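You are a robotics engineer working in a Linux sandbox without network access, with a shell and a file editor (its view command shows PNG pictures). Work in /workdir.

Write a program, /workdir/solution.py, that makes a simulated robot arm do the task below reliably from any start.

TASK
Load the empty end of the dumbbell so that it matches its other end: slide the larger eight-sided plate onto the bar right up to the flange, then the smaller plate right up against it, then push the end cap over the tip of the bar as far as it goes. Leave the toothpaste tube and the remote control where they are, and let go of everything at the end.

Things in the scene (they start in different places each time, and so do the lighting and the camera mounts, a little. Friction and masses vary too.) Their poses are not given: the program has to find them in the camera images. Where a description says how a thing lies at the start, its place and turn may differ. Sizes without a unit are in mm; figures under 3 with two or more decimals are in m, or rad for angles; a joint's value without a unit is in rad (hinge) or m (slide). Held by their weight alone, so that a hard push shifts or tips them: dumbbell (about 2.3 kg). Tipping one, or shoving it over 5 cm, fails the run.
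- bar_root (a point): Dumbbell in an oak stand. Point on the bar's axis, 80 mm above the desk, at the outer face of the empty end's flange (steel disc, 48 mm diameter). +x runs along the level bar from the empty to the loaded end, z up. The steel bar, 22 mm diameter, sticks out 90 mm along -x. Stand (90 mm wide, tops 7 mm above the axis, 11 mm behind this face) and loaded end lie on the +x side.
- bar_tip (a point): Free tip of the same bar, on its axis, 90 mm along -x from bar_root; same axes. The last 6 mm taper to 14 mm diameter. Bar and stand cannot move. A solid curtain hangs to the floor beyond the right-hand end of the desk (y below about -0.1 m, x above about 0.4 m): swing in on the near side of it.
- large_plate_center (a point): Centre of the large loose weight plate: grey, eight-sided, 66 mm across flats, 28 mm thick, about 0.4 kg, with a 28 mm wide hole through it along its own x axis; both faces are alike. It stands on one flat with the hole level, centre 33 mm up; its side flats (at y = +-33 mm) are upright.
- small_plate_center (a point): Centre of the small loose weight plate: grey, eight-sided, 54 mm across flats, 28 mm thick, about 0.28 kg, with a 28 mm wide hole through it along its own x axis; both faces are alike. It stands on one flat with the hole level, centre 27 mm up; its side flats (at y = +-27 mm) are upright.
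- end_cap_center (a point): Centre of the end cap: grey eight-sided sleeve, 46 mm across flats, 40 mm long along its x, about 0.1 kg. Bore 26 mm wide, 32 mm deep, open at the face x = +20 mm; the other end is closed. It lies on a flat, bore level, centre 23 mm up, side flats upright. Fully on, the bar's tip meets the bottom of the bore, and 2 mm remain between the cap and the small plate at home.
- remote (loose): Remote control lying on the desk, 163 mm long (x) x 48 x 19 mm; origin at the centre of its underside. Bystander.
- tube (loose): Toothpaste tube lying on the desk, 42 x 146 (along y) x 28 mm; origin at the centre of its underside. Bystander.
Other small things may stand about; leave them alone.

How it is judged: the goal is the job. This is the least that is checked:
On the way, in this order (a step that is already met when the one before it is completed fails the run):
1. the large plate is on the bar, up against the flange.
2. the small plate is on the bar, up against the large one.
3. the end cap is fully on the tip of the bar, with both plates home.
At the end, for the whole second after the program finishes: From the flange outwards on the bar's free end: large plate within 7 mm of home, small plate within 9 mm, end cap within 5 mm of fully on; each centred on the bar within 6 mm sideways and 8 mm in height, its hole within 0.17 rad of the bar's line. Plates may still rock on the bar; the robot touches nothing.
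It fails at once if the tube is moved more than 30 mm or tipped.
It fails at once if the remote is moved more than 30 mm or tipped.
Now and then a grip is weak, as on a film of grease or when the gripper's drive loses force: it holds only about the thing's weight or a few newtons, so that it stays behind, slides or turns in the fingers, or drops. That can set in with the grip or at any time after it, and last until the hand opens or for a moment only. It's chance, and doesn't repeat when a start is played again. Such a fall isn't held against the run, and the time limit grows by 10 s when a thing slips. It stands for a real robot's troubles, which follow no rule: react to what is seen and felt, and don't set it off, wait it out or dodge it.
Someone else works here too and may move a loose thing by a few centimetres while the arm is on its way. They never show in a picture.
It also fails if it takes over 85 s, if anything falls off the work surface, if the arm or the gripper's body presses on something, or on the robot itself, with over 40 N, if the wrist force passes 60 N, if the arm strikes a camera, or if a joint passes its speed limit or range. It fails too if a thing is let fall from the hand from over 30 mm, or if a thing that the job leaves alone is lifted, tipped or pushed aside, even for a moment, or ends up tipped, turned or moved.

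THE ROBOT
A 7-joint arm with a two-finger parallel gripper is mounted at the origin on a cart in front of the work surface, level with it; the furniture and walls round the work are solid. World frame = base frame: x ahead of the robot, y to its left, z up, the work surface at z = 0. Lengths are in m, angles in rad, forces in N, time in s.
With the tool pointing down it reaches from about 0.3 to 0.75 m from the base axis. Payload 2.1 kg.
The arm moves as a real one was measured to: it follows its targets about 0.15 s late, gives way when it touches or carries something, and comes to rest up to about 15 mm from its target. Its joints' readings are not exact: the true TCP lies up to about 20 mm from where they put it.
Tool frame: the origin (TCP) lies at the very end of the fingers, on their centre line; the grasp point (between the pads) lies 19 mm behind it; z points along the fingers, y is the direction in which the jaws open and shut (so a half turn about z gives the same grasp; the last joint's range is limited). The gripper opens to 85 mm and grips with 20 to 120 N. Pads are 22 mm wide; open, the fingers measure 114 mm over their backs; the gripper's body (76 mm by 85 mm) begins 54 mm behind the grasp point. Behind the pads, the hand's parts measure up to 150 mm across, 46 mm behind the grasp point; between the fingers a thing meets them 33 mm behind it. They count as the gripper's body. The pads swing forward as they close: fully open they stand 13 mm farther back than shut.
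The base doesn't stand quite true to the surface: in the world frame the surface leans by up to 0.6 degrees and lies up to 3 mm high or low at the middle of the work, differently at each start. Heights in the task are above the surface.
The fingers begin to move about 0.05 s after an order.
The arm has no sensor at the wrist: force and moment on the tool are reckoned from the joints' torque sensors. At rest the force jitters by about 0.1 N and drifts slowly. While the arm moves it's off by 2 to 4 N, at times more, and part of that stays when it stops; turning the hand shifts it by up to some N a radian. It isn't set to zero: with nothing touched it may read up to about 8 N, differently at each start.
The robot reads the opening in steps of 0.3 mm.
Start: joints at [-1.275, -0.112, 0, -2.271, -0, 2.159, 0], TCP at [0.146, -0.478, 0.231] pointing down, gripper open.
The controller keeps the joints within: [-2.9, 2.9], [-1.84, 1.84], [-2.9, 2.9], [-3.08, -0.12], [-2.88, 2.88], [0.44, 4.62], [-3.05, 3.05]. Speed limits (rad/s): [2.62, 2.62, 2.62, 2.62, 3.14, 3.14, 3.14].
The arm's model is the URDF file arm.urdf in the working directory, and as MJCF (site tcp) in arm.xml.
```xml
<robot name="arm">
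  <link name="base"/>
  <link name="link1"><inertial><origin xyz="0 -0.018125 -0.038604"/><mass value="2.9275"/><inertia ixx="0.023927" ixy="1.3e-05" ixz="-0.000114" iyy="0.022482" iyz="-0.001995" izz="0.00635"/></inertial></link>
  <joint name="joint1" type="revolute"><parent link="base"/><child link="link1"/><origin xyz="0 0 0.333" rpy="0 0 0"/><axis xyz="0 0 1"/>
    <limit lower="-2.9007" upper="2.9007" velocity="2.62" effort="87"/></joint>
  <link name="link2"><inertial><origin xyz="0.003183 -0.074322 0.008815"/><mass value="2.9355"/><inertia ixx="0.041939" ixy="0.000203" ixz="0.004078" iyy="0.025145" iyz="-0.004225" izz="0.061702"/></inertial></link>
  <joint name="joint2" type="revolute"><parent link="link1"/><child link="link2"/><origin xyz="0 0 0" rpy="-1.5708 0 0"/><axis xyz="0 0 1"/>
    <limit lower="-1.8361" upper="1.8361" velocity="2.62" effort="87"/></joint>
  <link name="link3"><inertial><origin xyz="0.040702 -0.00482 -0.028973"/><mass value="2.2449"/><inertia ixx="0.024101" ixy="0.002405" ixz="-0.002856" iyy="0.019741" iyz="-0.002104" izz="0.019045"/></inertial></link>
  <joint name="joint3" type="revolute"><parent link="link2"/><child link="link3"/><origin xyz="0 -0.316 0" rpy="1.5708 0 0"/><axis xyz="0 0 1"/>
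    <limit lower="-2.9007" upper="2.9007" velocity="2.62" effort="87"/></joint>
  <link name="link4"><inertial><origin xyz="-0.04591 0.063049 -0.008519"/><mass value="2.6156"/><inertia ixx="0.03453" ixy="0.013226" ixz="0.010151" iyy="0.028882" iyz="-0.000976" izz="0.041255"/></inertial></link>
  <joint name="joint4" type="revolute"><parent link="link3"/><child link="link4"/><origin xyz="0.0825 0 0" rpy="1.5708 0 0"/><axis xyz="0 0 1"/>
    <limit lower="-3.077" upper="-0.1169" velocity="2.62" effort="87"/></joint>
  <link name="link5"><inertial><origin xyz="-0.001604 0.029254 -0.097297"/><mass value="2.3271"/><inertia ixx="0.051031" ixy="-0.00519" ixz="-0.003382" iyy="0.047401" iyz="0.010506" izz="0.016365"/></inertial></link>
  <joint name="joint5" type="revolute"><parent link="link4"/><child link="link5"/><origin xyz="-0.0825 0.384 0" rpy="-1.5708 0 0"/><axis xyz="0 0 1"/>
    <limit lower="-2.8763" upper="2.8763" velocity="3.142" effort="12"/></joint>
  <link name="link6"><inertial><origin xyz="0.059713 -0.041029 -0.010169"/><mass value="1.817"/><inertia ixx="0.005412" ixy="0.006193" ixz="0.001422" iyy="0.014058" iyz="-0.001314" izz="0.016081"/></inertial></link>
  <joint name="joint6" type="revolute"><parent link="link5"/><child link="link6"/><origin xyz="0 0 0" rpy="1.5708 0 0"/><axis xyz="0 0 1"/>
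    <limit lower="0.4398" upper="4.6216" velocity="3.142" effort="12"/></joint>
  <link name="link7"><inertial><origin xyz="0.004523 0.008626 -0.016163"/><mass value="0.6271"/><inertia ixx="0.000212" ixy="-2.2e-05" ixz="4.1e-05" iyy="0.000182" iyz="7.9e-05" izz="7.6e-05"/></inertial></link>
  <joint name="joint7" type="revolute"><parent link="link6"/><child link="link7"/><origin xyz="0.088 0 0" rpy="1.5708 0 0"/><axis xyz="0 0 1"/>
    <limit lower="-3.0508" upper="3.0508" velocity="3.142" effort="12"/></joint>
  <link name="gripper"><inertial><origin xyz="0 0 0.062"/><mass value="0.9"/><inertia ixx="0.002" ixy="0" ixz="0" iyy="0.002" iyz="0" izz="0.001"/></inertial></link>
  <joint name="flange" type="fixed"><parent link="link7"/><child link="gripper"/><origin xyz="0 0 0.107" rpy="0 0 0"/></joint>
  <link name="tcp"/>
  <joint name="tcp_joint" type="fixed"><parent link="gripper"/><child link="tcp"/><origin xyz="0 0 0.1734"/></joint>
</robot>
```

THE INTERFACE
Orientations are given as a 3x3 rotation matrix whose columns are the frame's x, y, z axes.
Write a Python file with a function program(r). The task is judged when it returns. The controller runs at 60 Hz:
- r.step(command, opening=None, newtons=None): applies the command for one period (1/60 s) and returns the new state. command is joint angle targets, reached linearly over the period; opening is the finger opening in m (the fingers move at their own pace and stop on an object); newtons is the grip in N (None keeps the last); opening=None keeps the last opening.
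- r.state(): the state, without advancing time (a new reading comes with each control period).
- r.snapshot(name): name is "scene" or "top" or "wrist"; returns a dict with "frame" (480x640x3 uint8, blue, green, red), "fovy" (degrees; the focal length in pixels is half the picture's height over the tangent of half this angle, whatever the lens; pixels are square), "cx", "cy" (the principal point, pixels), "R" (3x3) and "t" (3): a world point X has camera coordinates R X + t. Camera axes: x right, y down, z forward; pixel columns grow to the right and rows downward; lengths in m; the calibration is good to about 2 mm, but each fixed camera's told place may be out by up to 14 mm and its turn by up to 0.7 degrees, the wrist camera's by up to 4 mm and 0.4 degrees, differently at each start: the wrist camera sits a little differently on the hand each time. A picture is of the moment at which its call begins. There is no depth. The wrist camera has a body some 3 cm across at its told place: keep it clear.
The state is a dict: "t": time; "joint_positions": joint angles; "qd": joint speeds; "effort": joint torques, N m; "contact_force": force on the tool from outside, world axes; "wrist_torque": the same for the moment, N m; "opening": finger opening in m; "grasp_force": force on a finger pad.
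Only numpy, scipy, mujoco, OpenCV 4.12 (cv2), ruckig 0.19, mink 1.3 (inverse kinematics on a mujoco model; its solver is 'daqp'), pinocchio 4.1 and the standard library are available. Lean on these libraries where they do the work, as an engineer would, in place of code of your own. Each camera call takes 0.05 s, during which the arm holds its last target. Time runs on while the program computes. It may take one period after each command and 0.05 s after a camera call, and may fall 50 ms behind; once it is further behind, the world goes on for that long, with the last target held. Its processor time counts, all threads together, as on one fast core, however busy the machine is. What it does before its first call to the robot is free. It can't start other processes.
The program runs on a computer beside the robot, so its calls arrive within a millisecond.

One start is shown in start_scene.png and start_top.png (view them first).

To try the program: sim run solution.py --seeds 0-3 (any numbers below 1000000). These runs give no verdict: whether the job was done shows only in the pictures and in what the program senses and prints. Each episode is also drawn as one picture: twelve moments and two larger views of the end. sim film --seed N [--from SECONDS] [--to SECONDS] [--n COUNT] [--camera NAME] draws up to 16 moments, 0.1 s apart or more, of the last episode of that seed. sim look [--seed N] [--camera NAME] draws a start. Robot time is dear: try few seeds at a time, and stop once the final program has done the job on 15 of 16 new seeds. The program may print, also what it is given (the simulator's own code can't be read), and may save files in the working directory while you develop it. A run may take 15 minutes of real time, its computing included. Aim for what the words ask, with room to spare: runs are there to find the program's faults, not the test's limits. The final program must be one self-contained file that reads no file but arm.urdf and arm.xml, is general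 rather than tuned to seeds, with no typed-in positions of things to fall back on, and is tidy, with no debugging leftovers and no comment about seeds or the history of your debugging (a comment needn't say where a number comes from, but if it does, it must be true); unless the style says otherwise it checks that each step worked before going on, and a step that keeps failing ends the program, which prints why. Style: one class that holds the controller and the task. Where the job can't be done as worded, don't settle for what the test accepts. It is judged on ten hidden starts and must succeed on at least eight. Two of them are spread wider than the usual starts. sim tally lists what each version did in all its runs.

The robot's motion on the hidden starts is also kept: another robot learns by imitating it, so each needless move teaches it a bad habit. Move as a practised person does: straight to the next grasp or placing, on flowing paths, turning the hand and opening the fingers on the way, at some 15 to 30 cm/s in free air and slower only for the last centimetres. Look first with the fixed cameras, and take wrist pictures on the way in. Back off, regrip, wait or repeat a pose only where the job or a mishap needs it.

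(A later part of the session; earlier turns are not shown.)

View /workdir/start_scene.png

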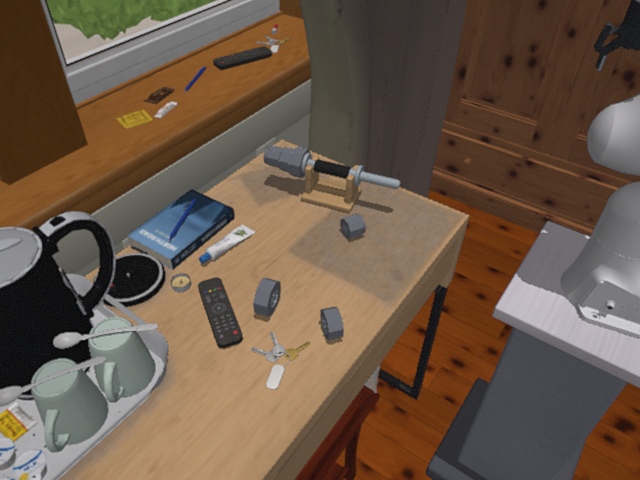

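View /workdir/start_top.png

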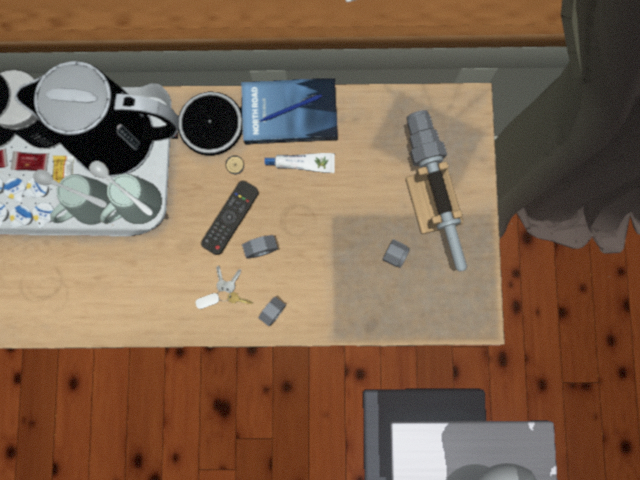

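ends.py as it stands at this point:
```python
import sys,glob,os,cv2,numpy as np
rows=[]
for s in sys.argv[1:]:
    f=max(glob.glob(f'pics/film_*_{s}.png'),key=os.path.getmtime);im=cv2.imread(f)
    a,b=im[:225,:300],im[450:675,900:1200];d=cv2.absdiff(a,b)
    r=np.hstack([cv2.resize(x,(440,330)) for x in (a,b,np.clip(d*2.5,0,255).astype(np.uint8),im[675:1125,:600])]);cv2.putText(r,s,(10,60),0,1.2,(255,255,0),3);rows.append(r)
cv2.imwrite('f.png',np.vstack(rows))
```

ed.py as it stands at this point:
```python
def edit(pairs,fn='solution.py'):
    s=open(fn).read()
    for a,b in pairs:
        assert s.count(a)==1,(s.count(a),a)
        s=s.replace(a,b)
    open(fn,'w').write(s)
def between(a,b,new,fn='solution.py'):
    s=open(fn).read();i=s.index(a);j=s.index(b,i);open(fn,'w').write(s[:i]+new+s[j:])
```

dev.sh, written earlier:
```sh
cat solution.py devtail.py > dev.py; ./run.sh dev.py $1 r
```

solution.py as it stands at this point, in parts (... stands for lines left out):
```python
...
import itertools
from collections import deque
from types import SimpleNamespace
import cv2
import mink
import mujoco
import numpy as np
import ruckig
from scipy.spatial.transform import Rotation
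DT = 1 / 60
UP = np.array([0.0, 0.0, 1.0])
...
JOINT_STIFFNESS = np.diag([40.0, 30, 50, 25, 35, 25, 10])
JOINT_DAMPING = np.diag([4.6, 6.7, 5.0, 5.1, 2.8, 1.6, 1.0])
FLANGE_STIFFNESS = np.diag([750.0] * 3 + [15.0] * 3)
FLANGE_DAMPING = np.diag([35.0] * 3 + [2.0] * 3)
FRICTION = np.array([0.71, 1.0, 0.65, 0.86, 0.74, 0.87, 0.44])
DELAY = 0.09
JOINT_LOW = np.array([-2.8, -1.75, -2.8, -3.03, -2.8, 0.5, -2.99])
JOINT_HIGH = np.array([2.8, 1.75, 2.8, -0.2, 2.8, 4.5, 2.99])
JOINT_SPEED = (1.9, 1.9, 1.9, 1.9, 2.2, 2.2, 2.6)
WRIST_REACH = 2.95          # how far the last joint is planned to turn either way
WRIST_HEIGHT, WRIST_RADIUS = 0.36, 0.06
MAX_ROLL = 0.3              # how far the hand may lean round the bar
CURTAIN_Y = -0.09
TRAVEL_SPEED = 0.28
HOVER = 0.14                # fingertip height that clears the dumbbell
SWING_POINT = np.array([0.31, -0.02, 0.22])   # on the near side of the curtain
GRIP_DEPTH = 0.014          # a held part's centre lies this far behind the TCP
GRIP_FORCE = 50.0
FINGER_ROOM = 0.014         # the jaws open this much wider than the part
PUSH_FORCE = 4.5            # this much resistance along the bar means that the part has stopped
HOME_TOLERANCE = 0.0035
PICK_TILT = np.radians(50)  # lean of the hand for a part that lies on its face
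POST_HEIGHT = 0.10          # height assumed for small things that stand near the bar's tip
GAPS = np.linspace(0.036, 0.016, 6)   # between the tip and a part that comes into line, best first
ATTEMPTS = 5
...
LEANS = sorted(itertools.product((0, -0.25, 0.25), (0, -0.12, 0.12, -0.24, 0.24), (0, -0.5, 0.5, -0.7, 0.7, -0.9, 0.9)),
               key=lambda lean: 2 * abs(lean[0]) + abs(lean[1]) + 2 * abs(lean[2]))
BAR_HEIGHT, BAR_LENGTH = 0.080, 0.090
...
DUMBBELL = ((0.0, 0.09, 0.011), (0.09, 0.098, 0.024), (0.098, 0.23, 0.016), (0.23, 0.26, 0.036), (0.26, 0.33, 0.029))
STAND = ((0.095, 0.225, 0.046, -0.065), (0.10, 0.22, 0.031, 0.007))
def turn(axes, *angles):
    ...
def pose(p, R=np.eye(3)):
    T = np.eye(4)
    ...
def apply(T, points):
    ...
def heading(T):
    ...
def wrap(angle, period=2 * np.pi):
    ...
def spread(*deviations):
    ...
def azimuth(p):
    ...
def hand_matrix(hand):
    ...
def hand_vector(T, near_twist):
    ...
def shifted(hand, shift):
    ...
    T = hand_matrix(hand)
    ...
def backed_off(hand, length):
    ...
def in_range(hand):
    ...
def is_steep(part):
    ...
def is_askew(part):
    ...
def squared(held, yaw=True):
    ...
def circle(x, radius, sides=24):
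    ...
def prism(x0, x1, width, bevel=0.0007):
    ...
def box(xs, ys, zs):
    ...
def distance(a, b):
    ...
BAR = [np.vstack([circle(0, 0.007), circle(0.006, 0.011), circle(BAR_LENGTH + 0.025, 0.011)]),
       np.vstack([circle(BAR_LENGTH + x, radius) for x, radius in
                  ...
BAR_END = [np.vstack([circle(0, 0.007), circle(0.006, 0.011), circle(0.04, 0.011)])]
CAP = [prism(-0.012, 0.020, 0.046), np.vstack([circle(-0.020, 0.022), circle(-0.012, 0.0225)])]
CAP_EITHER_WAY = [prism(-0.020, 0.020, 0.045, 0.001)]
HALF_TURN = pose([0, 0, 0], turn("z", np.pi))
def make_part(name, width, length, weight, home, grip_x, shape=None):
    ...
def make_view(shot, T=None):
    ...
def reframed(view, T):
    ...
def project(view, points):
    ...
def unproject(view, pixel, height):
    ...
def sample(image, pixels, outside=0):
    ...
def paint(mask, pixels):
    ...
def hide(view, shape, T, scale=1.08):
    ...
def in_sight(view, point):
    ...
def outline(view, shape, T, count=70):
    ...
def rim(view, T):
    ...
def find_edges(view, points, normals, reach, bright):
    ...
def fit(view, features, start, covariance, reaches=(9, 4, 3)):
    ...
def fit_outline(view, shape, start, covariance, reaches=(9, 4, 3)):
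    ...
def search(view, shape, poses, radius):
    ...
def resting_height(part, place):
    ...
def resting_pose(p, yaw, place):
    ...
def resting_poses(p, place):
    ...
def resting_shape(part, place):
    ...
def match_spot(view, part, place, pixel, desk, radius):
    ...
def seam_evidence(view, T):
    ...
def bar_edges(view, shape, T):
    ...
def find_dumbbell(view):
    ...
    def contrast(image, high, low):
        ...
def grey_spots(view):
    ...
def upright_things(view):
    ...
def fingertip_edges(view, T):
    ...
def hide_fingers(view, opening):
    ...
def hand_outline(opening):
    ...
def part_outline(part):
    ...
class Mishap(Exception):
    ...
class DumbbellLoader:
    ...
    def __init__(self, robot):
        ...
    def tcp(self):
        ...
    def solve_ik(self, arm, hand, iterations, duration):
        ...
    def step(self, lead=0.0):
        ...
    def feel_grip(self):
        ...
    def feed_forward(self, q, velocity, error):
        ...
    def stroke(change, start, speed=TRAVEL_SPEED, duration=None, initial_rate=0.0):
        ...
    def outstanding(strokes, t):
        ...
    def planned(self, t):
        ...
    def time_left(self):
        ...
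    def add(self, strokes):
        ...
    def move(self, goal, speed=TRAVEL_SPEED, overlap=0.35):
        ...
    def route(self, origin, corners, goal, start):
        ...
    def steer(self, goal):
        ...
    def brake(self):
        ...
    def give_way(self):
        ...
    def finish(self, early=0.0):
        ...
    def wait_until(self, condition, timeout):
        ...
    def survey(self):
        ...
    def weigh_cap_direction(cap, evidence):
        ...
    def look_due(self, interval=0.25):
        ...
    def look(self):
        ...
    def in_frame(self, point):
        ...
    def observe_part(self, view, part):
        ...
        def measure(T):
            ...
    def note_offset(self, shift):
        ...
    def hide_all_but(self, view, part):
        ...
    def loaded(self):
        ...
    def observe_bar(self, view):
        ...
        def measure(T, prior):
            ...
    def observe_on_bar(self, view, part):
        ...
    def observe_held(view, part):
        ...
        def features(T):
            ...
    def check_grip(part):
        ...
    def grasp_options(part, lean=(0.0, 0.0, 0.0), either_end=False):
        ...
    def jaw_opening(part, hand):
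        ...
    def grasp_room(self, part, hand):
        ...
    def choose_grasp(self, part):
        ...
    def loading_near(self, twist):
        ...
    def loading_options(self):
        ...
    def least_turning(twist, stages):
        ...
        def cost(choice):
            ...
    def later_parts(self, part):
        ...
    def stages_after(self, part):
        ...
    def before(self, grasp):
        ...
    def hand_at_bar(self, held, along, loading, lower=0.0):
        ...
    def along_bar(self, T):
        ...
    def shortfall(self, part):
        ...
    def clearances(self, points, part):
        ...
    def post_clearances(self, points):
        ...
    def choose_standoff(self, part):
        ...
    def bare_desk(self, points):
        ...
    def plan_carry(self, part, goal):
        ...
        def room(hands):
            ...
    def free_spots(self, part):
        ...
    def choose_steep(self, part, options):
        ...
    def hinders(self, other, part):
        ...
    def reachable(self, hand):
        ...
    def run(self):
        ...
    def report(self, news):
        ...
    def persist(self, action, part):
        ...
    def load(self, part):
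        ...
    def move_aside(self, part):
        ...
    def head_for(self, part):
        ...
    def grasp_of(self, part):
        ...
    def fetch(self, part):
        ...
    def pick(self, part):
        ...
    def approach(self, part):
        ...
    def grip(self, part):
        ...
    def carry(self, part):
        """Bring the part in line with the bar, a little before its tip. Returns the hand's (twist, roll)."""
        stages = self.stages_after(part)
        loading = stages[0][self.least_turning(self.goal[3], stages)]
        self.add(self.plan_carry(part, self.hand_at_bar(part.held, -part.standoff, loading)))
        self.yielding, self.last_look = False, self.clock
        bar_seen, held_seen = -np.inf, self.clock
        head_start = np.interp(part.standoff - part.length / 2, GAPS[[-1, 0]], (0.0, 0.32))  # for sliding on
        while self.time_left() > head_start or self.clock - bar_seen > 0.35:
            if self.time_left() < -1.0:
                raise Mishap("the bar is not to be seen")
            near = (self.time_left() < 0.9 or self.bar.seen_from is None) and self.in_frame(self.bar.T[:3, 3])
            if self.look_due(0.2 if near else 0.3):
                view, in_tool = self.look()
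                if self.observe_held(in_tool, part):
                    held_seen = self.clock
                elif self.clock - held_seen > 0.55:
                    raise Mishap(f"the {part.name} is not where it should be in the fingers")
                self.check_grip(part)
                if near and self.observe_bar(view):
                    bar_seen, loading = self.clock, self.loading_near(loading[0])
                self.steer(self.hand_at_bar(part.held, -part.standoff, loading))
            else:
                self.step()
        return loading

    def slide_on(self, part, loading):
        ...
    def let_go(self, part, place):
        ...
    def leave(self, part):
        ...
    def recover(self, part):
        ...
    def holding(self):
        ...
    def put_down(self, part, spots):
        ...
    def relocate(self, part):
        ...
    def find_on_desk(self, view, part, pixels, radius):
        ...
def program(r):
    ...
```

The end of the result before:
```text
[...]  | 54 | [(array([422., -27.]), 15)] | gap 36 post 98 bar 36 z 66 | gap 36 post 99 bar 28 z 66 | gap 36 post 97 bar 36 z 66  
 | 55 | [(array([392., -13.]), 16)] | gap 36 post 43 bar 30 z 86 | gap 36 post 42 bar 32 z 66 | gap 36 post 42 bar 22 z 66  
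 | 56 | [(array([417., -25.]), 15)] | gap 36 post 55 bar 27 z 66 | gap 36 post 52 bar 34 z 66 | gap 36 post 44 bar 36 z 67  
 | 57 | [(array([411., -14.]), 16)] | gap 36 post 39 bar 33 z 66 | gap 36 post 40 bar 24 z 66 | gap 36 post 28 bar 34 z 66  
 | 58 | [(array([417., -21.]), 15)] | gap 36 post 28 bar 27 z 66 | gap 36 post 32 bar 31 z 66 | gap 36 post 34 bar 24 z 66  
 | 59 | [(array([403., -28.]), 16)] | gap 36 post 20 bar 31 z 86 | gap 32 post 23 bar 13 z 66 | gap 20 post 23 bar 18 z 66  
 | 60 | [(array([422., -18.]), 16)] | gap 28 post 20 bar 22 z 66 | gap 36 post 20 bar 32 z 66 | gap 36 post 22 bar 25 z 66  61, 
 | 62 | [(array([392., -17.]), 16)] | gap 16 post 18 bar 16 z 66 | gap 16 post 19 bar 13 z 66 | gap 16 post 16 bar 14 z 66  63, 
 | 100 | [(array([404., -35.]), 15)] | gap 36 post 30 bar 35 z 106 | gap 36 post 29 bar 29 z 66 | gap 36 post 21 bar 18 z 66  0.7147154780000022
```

```bash
cd /workdir && bash dev.sh 62,22,59 | grep -v drawn; python ends.py 62 22 59; python show.py 62 e | grep "rel\|slide" | cut -c1-130; python show.py 62 p
```

View /workdir/f.png

View /workdir/m.png

```text
seed 62: ran (24.87 s, 0.11 s of it while the program computed)
  peaks (forces smoothed over 0.04 s; joint_speed as a share of its limit): {'wrist_N': 12.23, 'joint_speed': 0.56}; upsets: ['large_plate was moved 25 mm at 3.2 s']
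  printed:
    10.1 s: the large plate is home, seen 0.5 mm from its place
    16.5 s: the small plate is home, seen 0.2 mm from its place
    23.4 s: the end cap is home, seen 0.5 mm from its place
    DONE 23.6 [' -0.5', ' -0.2', ' 0.5']
seed 22: ran (28.11 s, 0.19 s of it while the program computed)
  peaks (forces smoothed over 0.04 s; joint_speed as a share of its limit): {'wrist_N': 10.99, 'joint_speed': 0.67}
  printed:
    10.7 s: the large plate is home, seen 0.0 mm from its place
    19.2 s: the small plate is home, seen 0.4 mm from its place
    26.6 s: the end cap is home, seen 1.2 mm from its place
    DONE 26.7 [' 0.0', ' 0.4', ' 1.2']
seed 59: ran (30.36 s, 0.28 s of it while the program computed)
  peaks (forces smoothed over 0.04 s; joint_speed as a share of its limit): {'wrist_N': 10.77, 'joint_speed': 0.66}; upsets: ['large_plate was moved 15 mm at 3.4 s']
  printed:
    9.9 s: the large plate is home, seen 0.2 mm from its place
    15.8 s: the small plate is home, seen 0.3 mm from its place
    19.6 s: the end cap is sliding in the fingers
    28.8 s: the end cap is home, seen 1.4 mm from its place
    DONE 28.9 [' -0.2', ' 0.3', ' 1.4']
3 run
6.69 #15 bar True [490.   45.3  92.7] [ 6.2 -0.1 -0. ] sup 0.98/42 8ms rel [-32.4  32.6  -2.6]
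6.91 #16 bar True [489.2  44.6  90.8] [ 6.6 -0.4 -0. ] sup 1.00/40 8ms rel [-25.8   3.    0. ]
7.12 #17 bar True [489.1  44.5  90.5] [ 6.7 -0.4 -0. ] sup 1.00/43 12ms rel [-30.2   1.2   1.8]
7.34 #18 bar True [489.   44.6  90.4] [ 6.7 -0.4  0. ] sup 1.00/43 12ms rel [-30.6   0.5   0.8]
7.38 == slide_on large plate goal [458.9  42.6  76.8] [-178.6   -6.6   -0.1]
7.56 #19 bar True [489.   44.6  90.4] [ 6.7 -0.5  0. ] sup 1.00/43 12ms rel [-30.6   0.5   0.8]
7.78 #20 bar True [489.   44.5  90.2] [ 6.7 -0.5 -0. ] sup 1.00/41 12ms rel [-21.9   0.1   0.2]
8.14 #21 bar True [490.5  44.3  90.5] [ 6.7 -0.6  0. ] sup 0.96/49 8ms rel [-3.7 -0.2  0.2]
8.51 #22 bar True [489.4  43.6  90.2] [ 6.6 -0.8  0. ] sup 0.94/33 11ms rel [37.2 -0.7  0.4]
13.31 #32 bar True [490.5  45.4  92.2] [ 6.3 -0.9  0. ] sup 1.00/34 8ms rel [-30.   74.4  14. ]
13.53 #33 bar True [490.1  45.2  92.1] [ 6.4 -0.9 -0. ] sup 1.00/35 8ms rel [-31.1  32.8   5.2]
13.74 #34 bar True [489.2  44.5  90.6] [ 6.5 -1.  -0. ] sup 1.00/35 16ms rel [-29.    4.5   2.4]
13.96 #35 bar True [489.   44.5  90.2] [ 6.5 -1.  -0. ] sup 1.00/34 12ms rel [-29.3   1.    1.9]
14.18 #36 bar True [488.9  44.6  90. ] [ 6.5 -1.   0. ] sup 1.00/34 8ms rel [-30.6   0.6   0.7]
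14.21 == slide_on small plate goal [458.7  42.5  76.5] [-178.5   -6.6    1.1]
14.39 #37 bar True [488.9  44.6  89.9] [ 6.6 -1.   0. ] sup 1.00/34 12ms rel [-30.6   0.6   0.8]
14.61 #38 bar True [488.9  44.5  89.8] [ 6.6 -1.   0. ] sup 1.00/30 12ms rel [-21.8   0.3   0.1]
14.97 #39 bar True [489.3  44.2  89.7] [ 6.5 -1.   0. ] sup 1.00/19 9ms rel [-2.4  0.1  0.3]
20.49 #51 bar False [489.3  44.2  89.7] [ 6.5 -1.   0. ] sup 1.00/7 8ms rel [-35.9  76.9  -0.4]
20.71 #52 bar True [489.4  45.6  91.5] [ 6.5 -1.  -0. ] sup 1.00/20 12ms rel [-37.1  31.8  -2.6]
20.93 #53 bar True [489.   45.2  90.8] [ 6.5 -1.   0. ] sup 1.00/20 16ms rel [-36.    2.6  -1.3]
21.14 #54 bar True [488.9  45.1  90.6] [ 6.6 -1.  -0. ] sup 1.00/20 12ms rel [-36.2   1.2   0.7]
21.18 == slide_on end cap goal [452.   42.2  77. ] [-178.7   -6.7   -3.3]
21.36 #55 bar True [488.9  45.2  90.4] [ 6.5 -1.  -0. ] sup 1.00/20 12ms rel [-36.1   1.1   0.7]
21.57 #56 bar True [488.7  45.   90.3] [ 6.6 -1.   0. ] sup 1.00/18 8ms rel [-28.1   0.8   0.6]
late steps []
```

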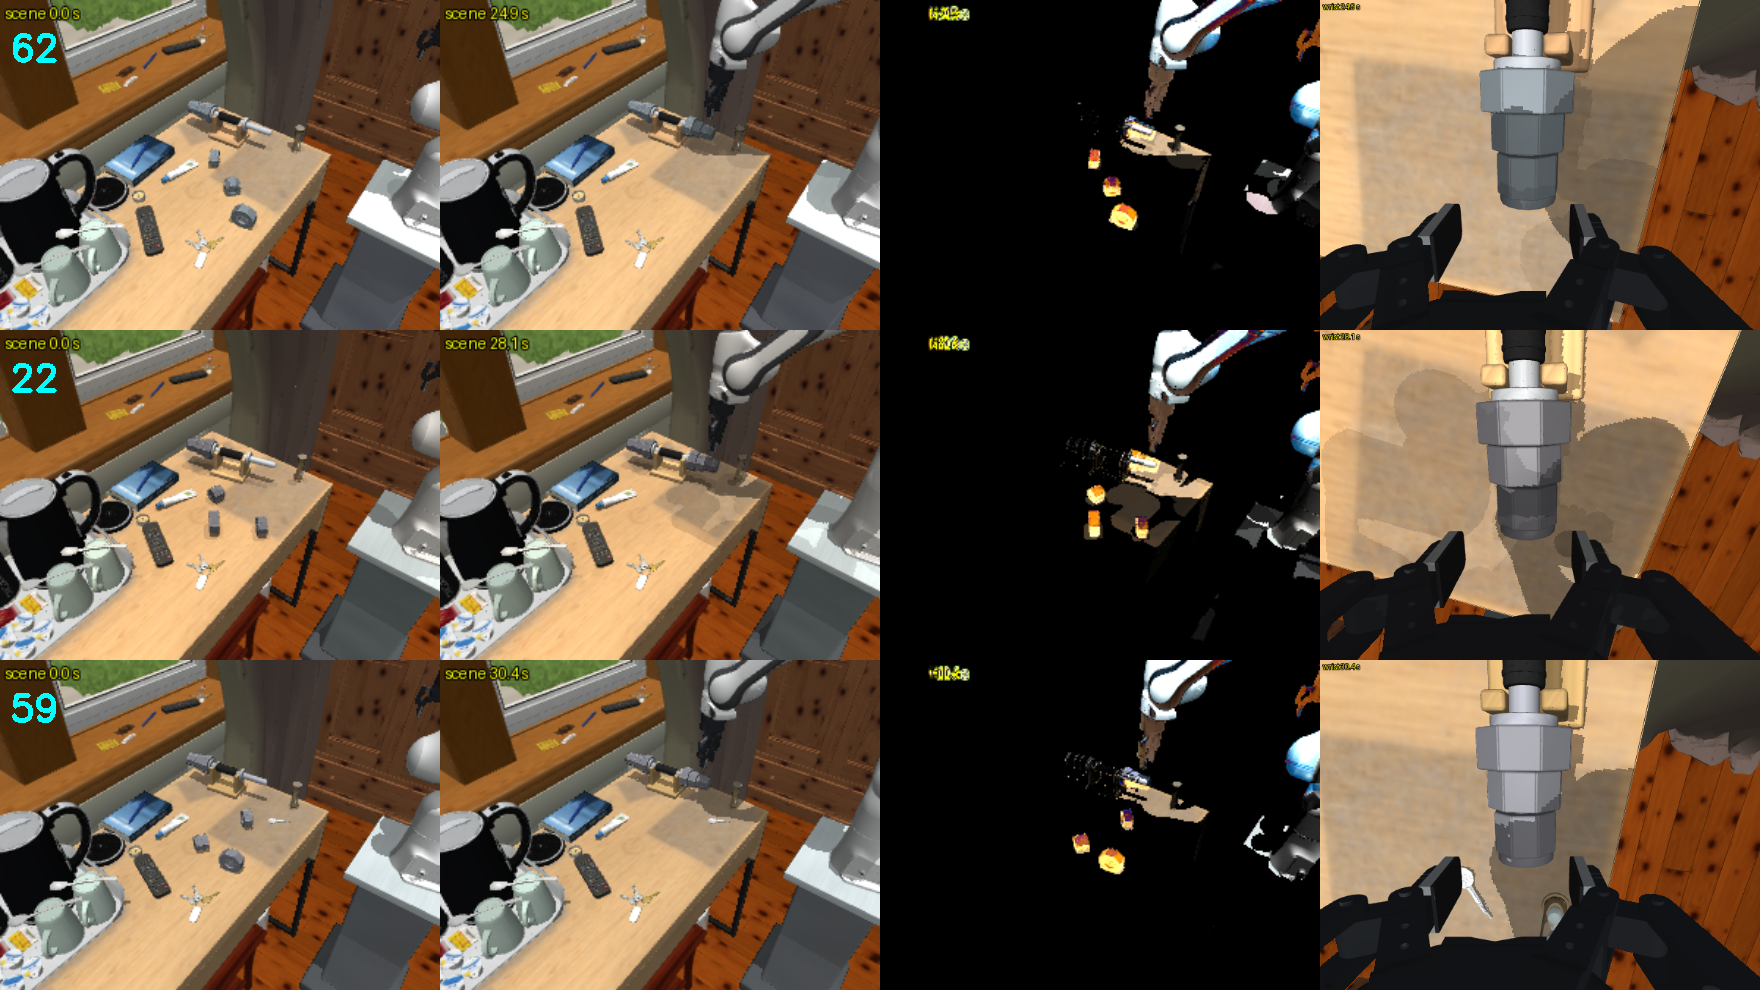

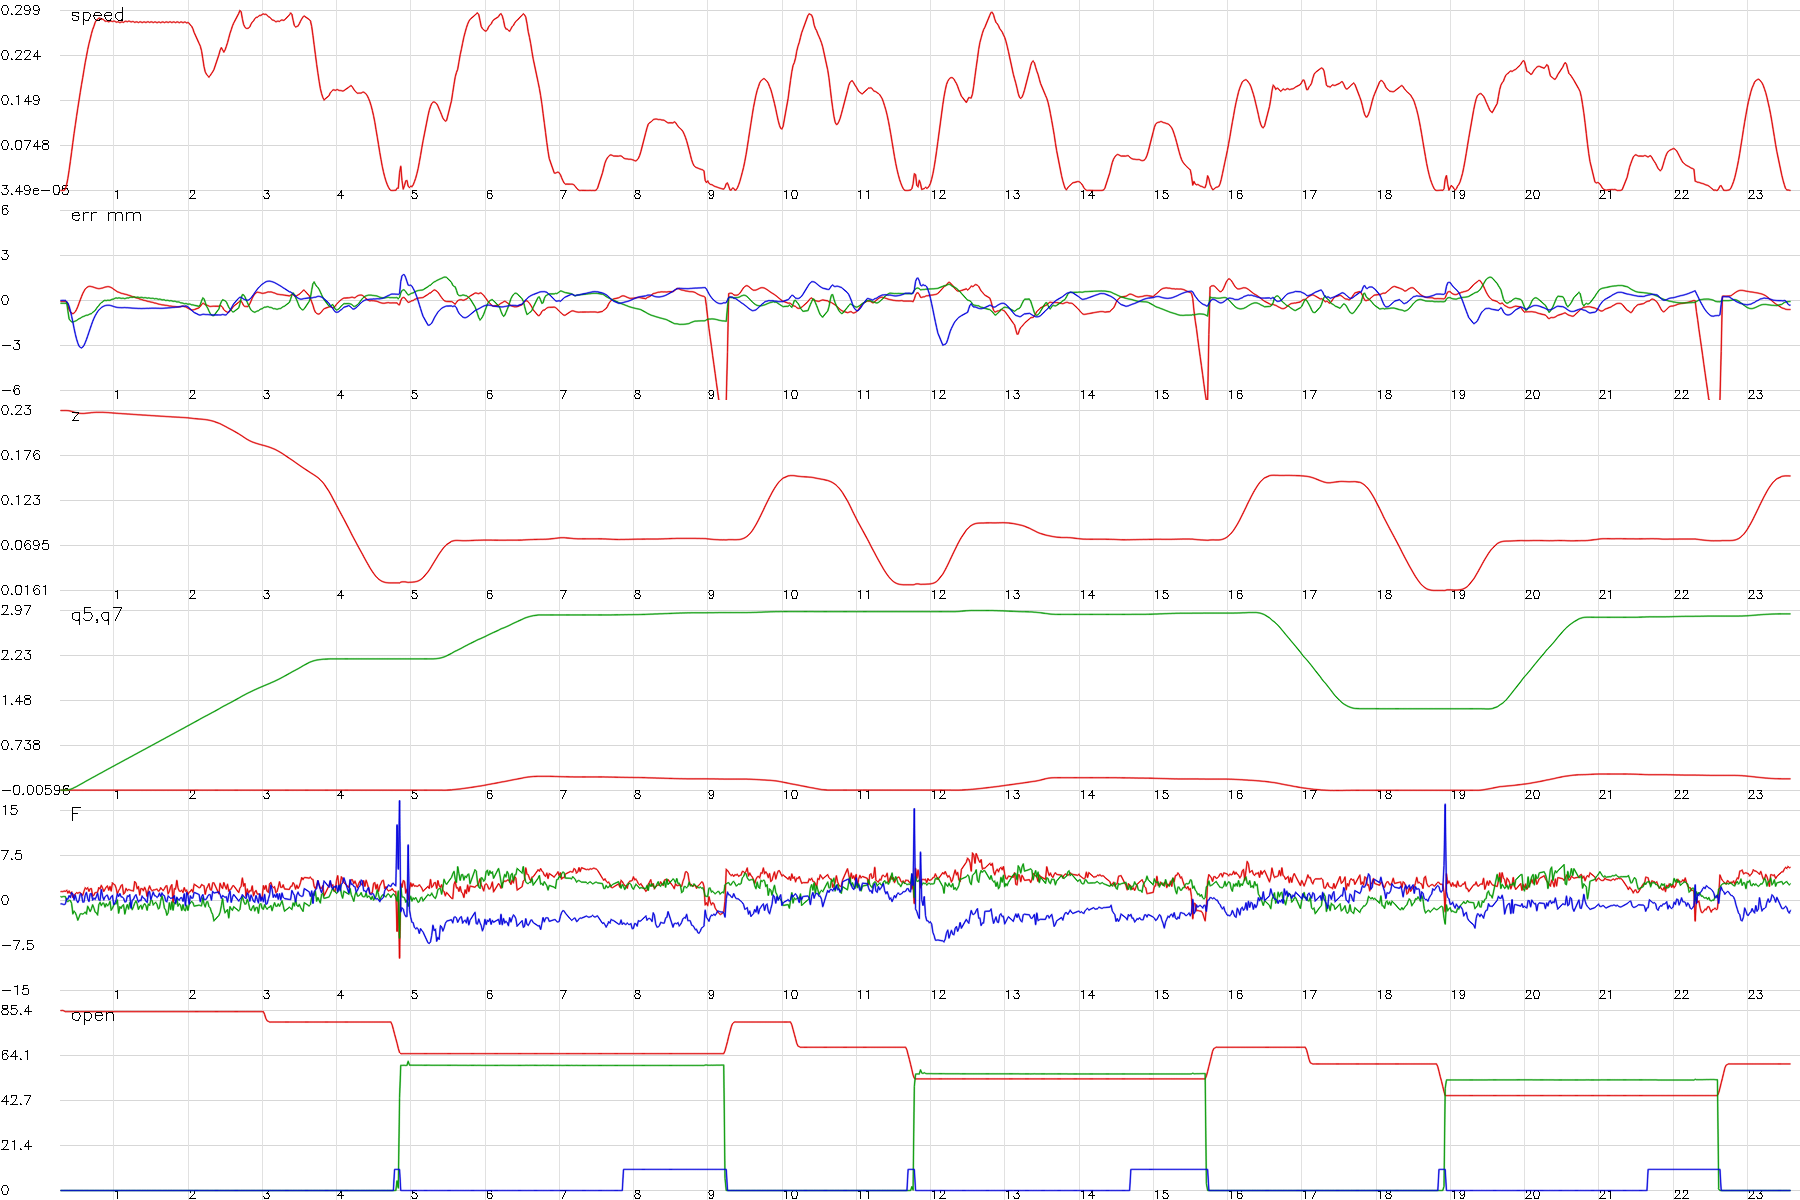

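```bash
cd /workdir && python - <<'E'
from ed import *
edit([("""        head_start = np.interp(part.standoff - part.length / 2, GAPS[[-1, 0]], (0.0, 0.32))  # for sliding on
        while self.time_left() > head_start or self.clock - bar_seen > 0.35:
""","""        # The slide begins before this motion ends, the sooner the wider the gap to the tip.
        due = self.clock + self.time_left() - np.interp(part.standoff - part.length / 2, GAPS[[-1, 0]], (0.1, 0.32))
        while self.clock < due or self.time_left() > 0.32 or self.clock - bar_seen > 0.35:
""")])
E
python show.py 59 e | awk '$1>17.5 && $1<27' | cut -c1-120; python show.py 59 p 17 29
```

View /workdir/m.png

```text
17.51 #40 part True [550.4 333.9  25. ] [-125.1    0.     0. ] sup 0.97/30 11ms ev 0.150
17.77 #41 part True [551.2 333.7  26.1] [-125.5    0.     0. ] sup 1.00/43 11ms ev 0.151
18.04 #42 part True [550.5 332.6  27.8] [-125.7    0.     0. ] sup 1.00/44 12ms ev 0.214
18.31 #43 part True [548.8 333.3  28.6] [-125.9    0.     0. ] sup 1.00/44 8ms ev 0.175
18.79 == grip end cap goal [548.8 333.3  14.6] [22.8  0.   0. ]
18.96 == carry end cap goal [548.8 333.3  14.6] [22.8  0.   0. ]
19.32 #44 held True [ -1.    0.2 -14.1] [ 0.   1.1 -0.5] sup 0.80/45 8ms
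19.64 #45 held True [-0.6  0.4 -9.4] [-0.   1.8 -0.3] sup 0.80/45 8ms
19.64 == recover end cap goal [472.8   9.8  74.8] [-174.3   -4.7   -1.6]
19.86 == put_down end cap goal [539.7 310.3  77.6] [12.5 -0.2 -1.2]
20.86 == let_go end cap goal [539.  311.1  20.2] [12.4  0.2 -1.8]
21.01 #46 part True [538.8 311.   30.4] [-137.9    0.     0. ] sup 0.89/36 20ms ev 0.169
21.27 #47 part True [538.8 311.   30.7] [-138.3    0.     0. ] sup 0.93/44 12ms ev 0.241
21.54 #48 part True [540.2 310.2  30.5] [-138.5    0.     0. ] sup 0.98/44 8ms ev 0.212
21.81 #49 part True [542.1 309.   29.1] [-138.8    0.     0. ] sup 1.00/44 10ms ev 0.228
22.07 #50 part True [542.  309.5  27.8] [-138.4    0.     0. ] sup 1.00/44 13ms ev 0.196
22.34 #51 part True [540.2 310.3  28.5] [-138.4    0.     0. ] sup 1.00/44 5ms ev 0.230
22.77 == grip end cap goal [540.2 310.3  14.5] [11.7 -0.   0. ]
22.94 == carry end cap goal [540.2 310.3  14.5] [11.7 -0.   0. ]
23.31 #52 held True [ -1.    0.3 -14.9] [ 0.5  1.7 -0.2] sup 0.76/45 7ms
23.62 #53 held True [ -1.    0.4 -14.9] [ 0.6  1.9 -0.5] sup 0.76/45 8ms
23.94 #54 held True [ -1.    0.4 -15. ] [ 0.7  1.8 -0.8] sup 0.82/45 10ms
24.26 #55 held True [ -1.    0.5 -14.9] [ 0.6  1.9 -1. ] sup 0.82/45 8ms
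24.57 #56 held True [ -0.9   0.5 -14.8] [ 0.6  2.  -1.3] sup 0.82/45 10ms
24.89 #57 held True [ -0.8   0.6 -14.7] [ 0.6  1.8 -1.5] sup 0.87/45 8ms
25.21 #58 held True [ -0.8   0.5 -14.7] [ 0.5  1.9 -1.9] sup 0.80/45 12ms
25.21 #58 bar False [513.2  13.6  89.3] [ 6.8 -0.6  0. ] sup 1.00/3 12ms rel [-39.5  76.9  -0.2]
25.43 #59 held True [ -0.6   0.5 -14.6] [ 0.5  1.5 -1.8] sup 0.78/45 6ms
25.43 #59 bar True [513.8  13.6  89.8] [ 6.8 -0.6 -0. ] sup 0.84/19 12ms rel [-41.4  43.7  -1.3]
25.64 #60 held True [ -0.6   0.5 -14.7] [ 0.5  1.4 -2. ] sup 0.84/45 12ms
25.64 #60 bar True [513.7  14.3  89.4] [ 6.8 -0.6 -0. ] sup 0.95/19 8ms rel [-41.2  11.5  -0.4]
25.86 #61 held True [ -0.6   0.5 -14.7] [ 0.3  1.5 -2. ] sup 0.87/45 15ms
25.86 #61 bar True [513.6  14.9  89.5] [ 6.8 -0.6  0. ] sup 1.00/19 12ms rel [-40.2  -0.1   0.9]
26.07 #62 held True [ -0.7   0.5 -14.6] [ 0.4  1.6 -2.1] sup 0.80/45 8ms
26.07 #62 bar True [513.5  14.9  89.4] [ 6.7 -0.6 -0. ] sup 1.00/19 12ms rel [-40.4   0.    0.5]
26.29 #63 held True [ -0.7   0.5 -14.7] [ 0.5  1.5 -2.2] sup 0.82/45 12ms
26.29 #63 bar True [513.5  14.9  89.4] [ 6.7 -0.6  0. ] sup 1.00/19 16ms rel [-40.4   0.2   0.6]
26.51 #64 held True [ -0.6   0.5 -14.6] [ 0.5  1.4 -2.4] sup 0.82/45 16ms
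26.51 #64 bar True [513.5  14.9  89.5] [ 6.7 -0.6  0. ] sup 1.00/19 16ms rel [-40.3   0.2   0.4]
26.52 == slide_on end cap goal [473.6  10.8  74.3] [-174.1   -4.4   -2.1]
26.73 #65 held True [ -0.6   0.6 -14.6] [ 0.4  1.6 -2.4] sup 0.82/45 7ms
26.73 #65 bar True [513.6  14.9  89.5] [ 6.7 -0.6 -0. ] sup 1.00/19 16ms rel [-40.4   0.2   0. ]
26.94 #66 held True [ -0.6   0.6 -14.6] [ 0.4  1.6 -2.4] sup 0.84/45 12ms
26.94 #66 bar True [513.5  14.8  89.3] [ 6.7 -0.6  0. ] sup 1.00/20 12ms rel [-30.8  -0.6  -0.5]
late steps []
```

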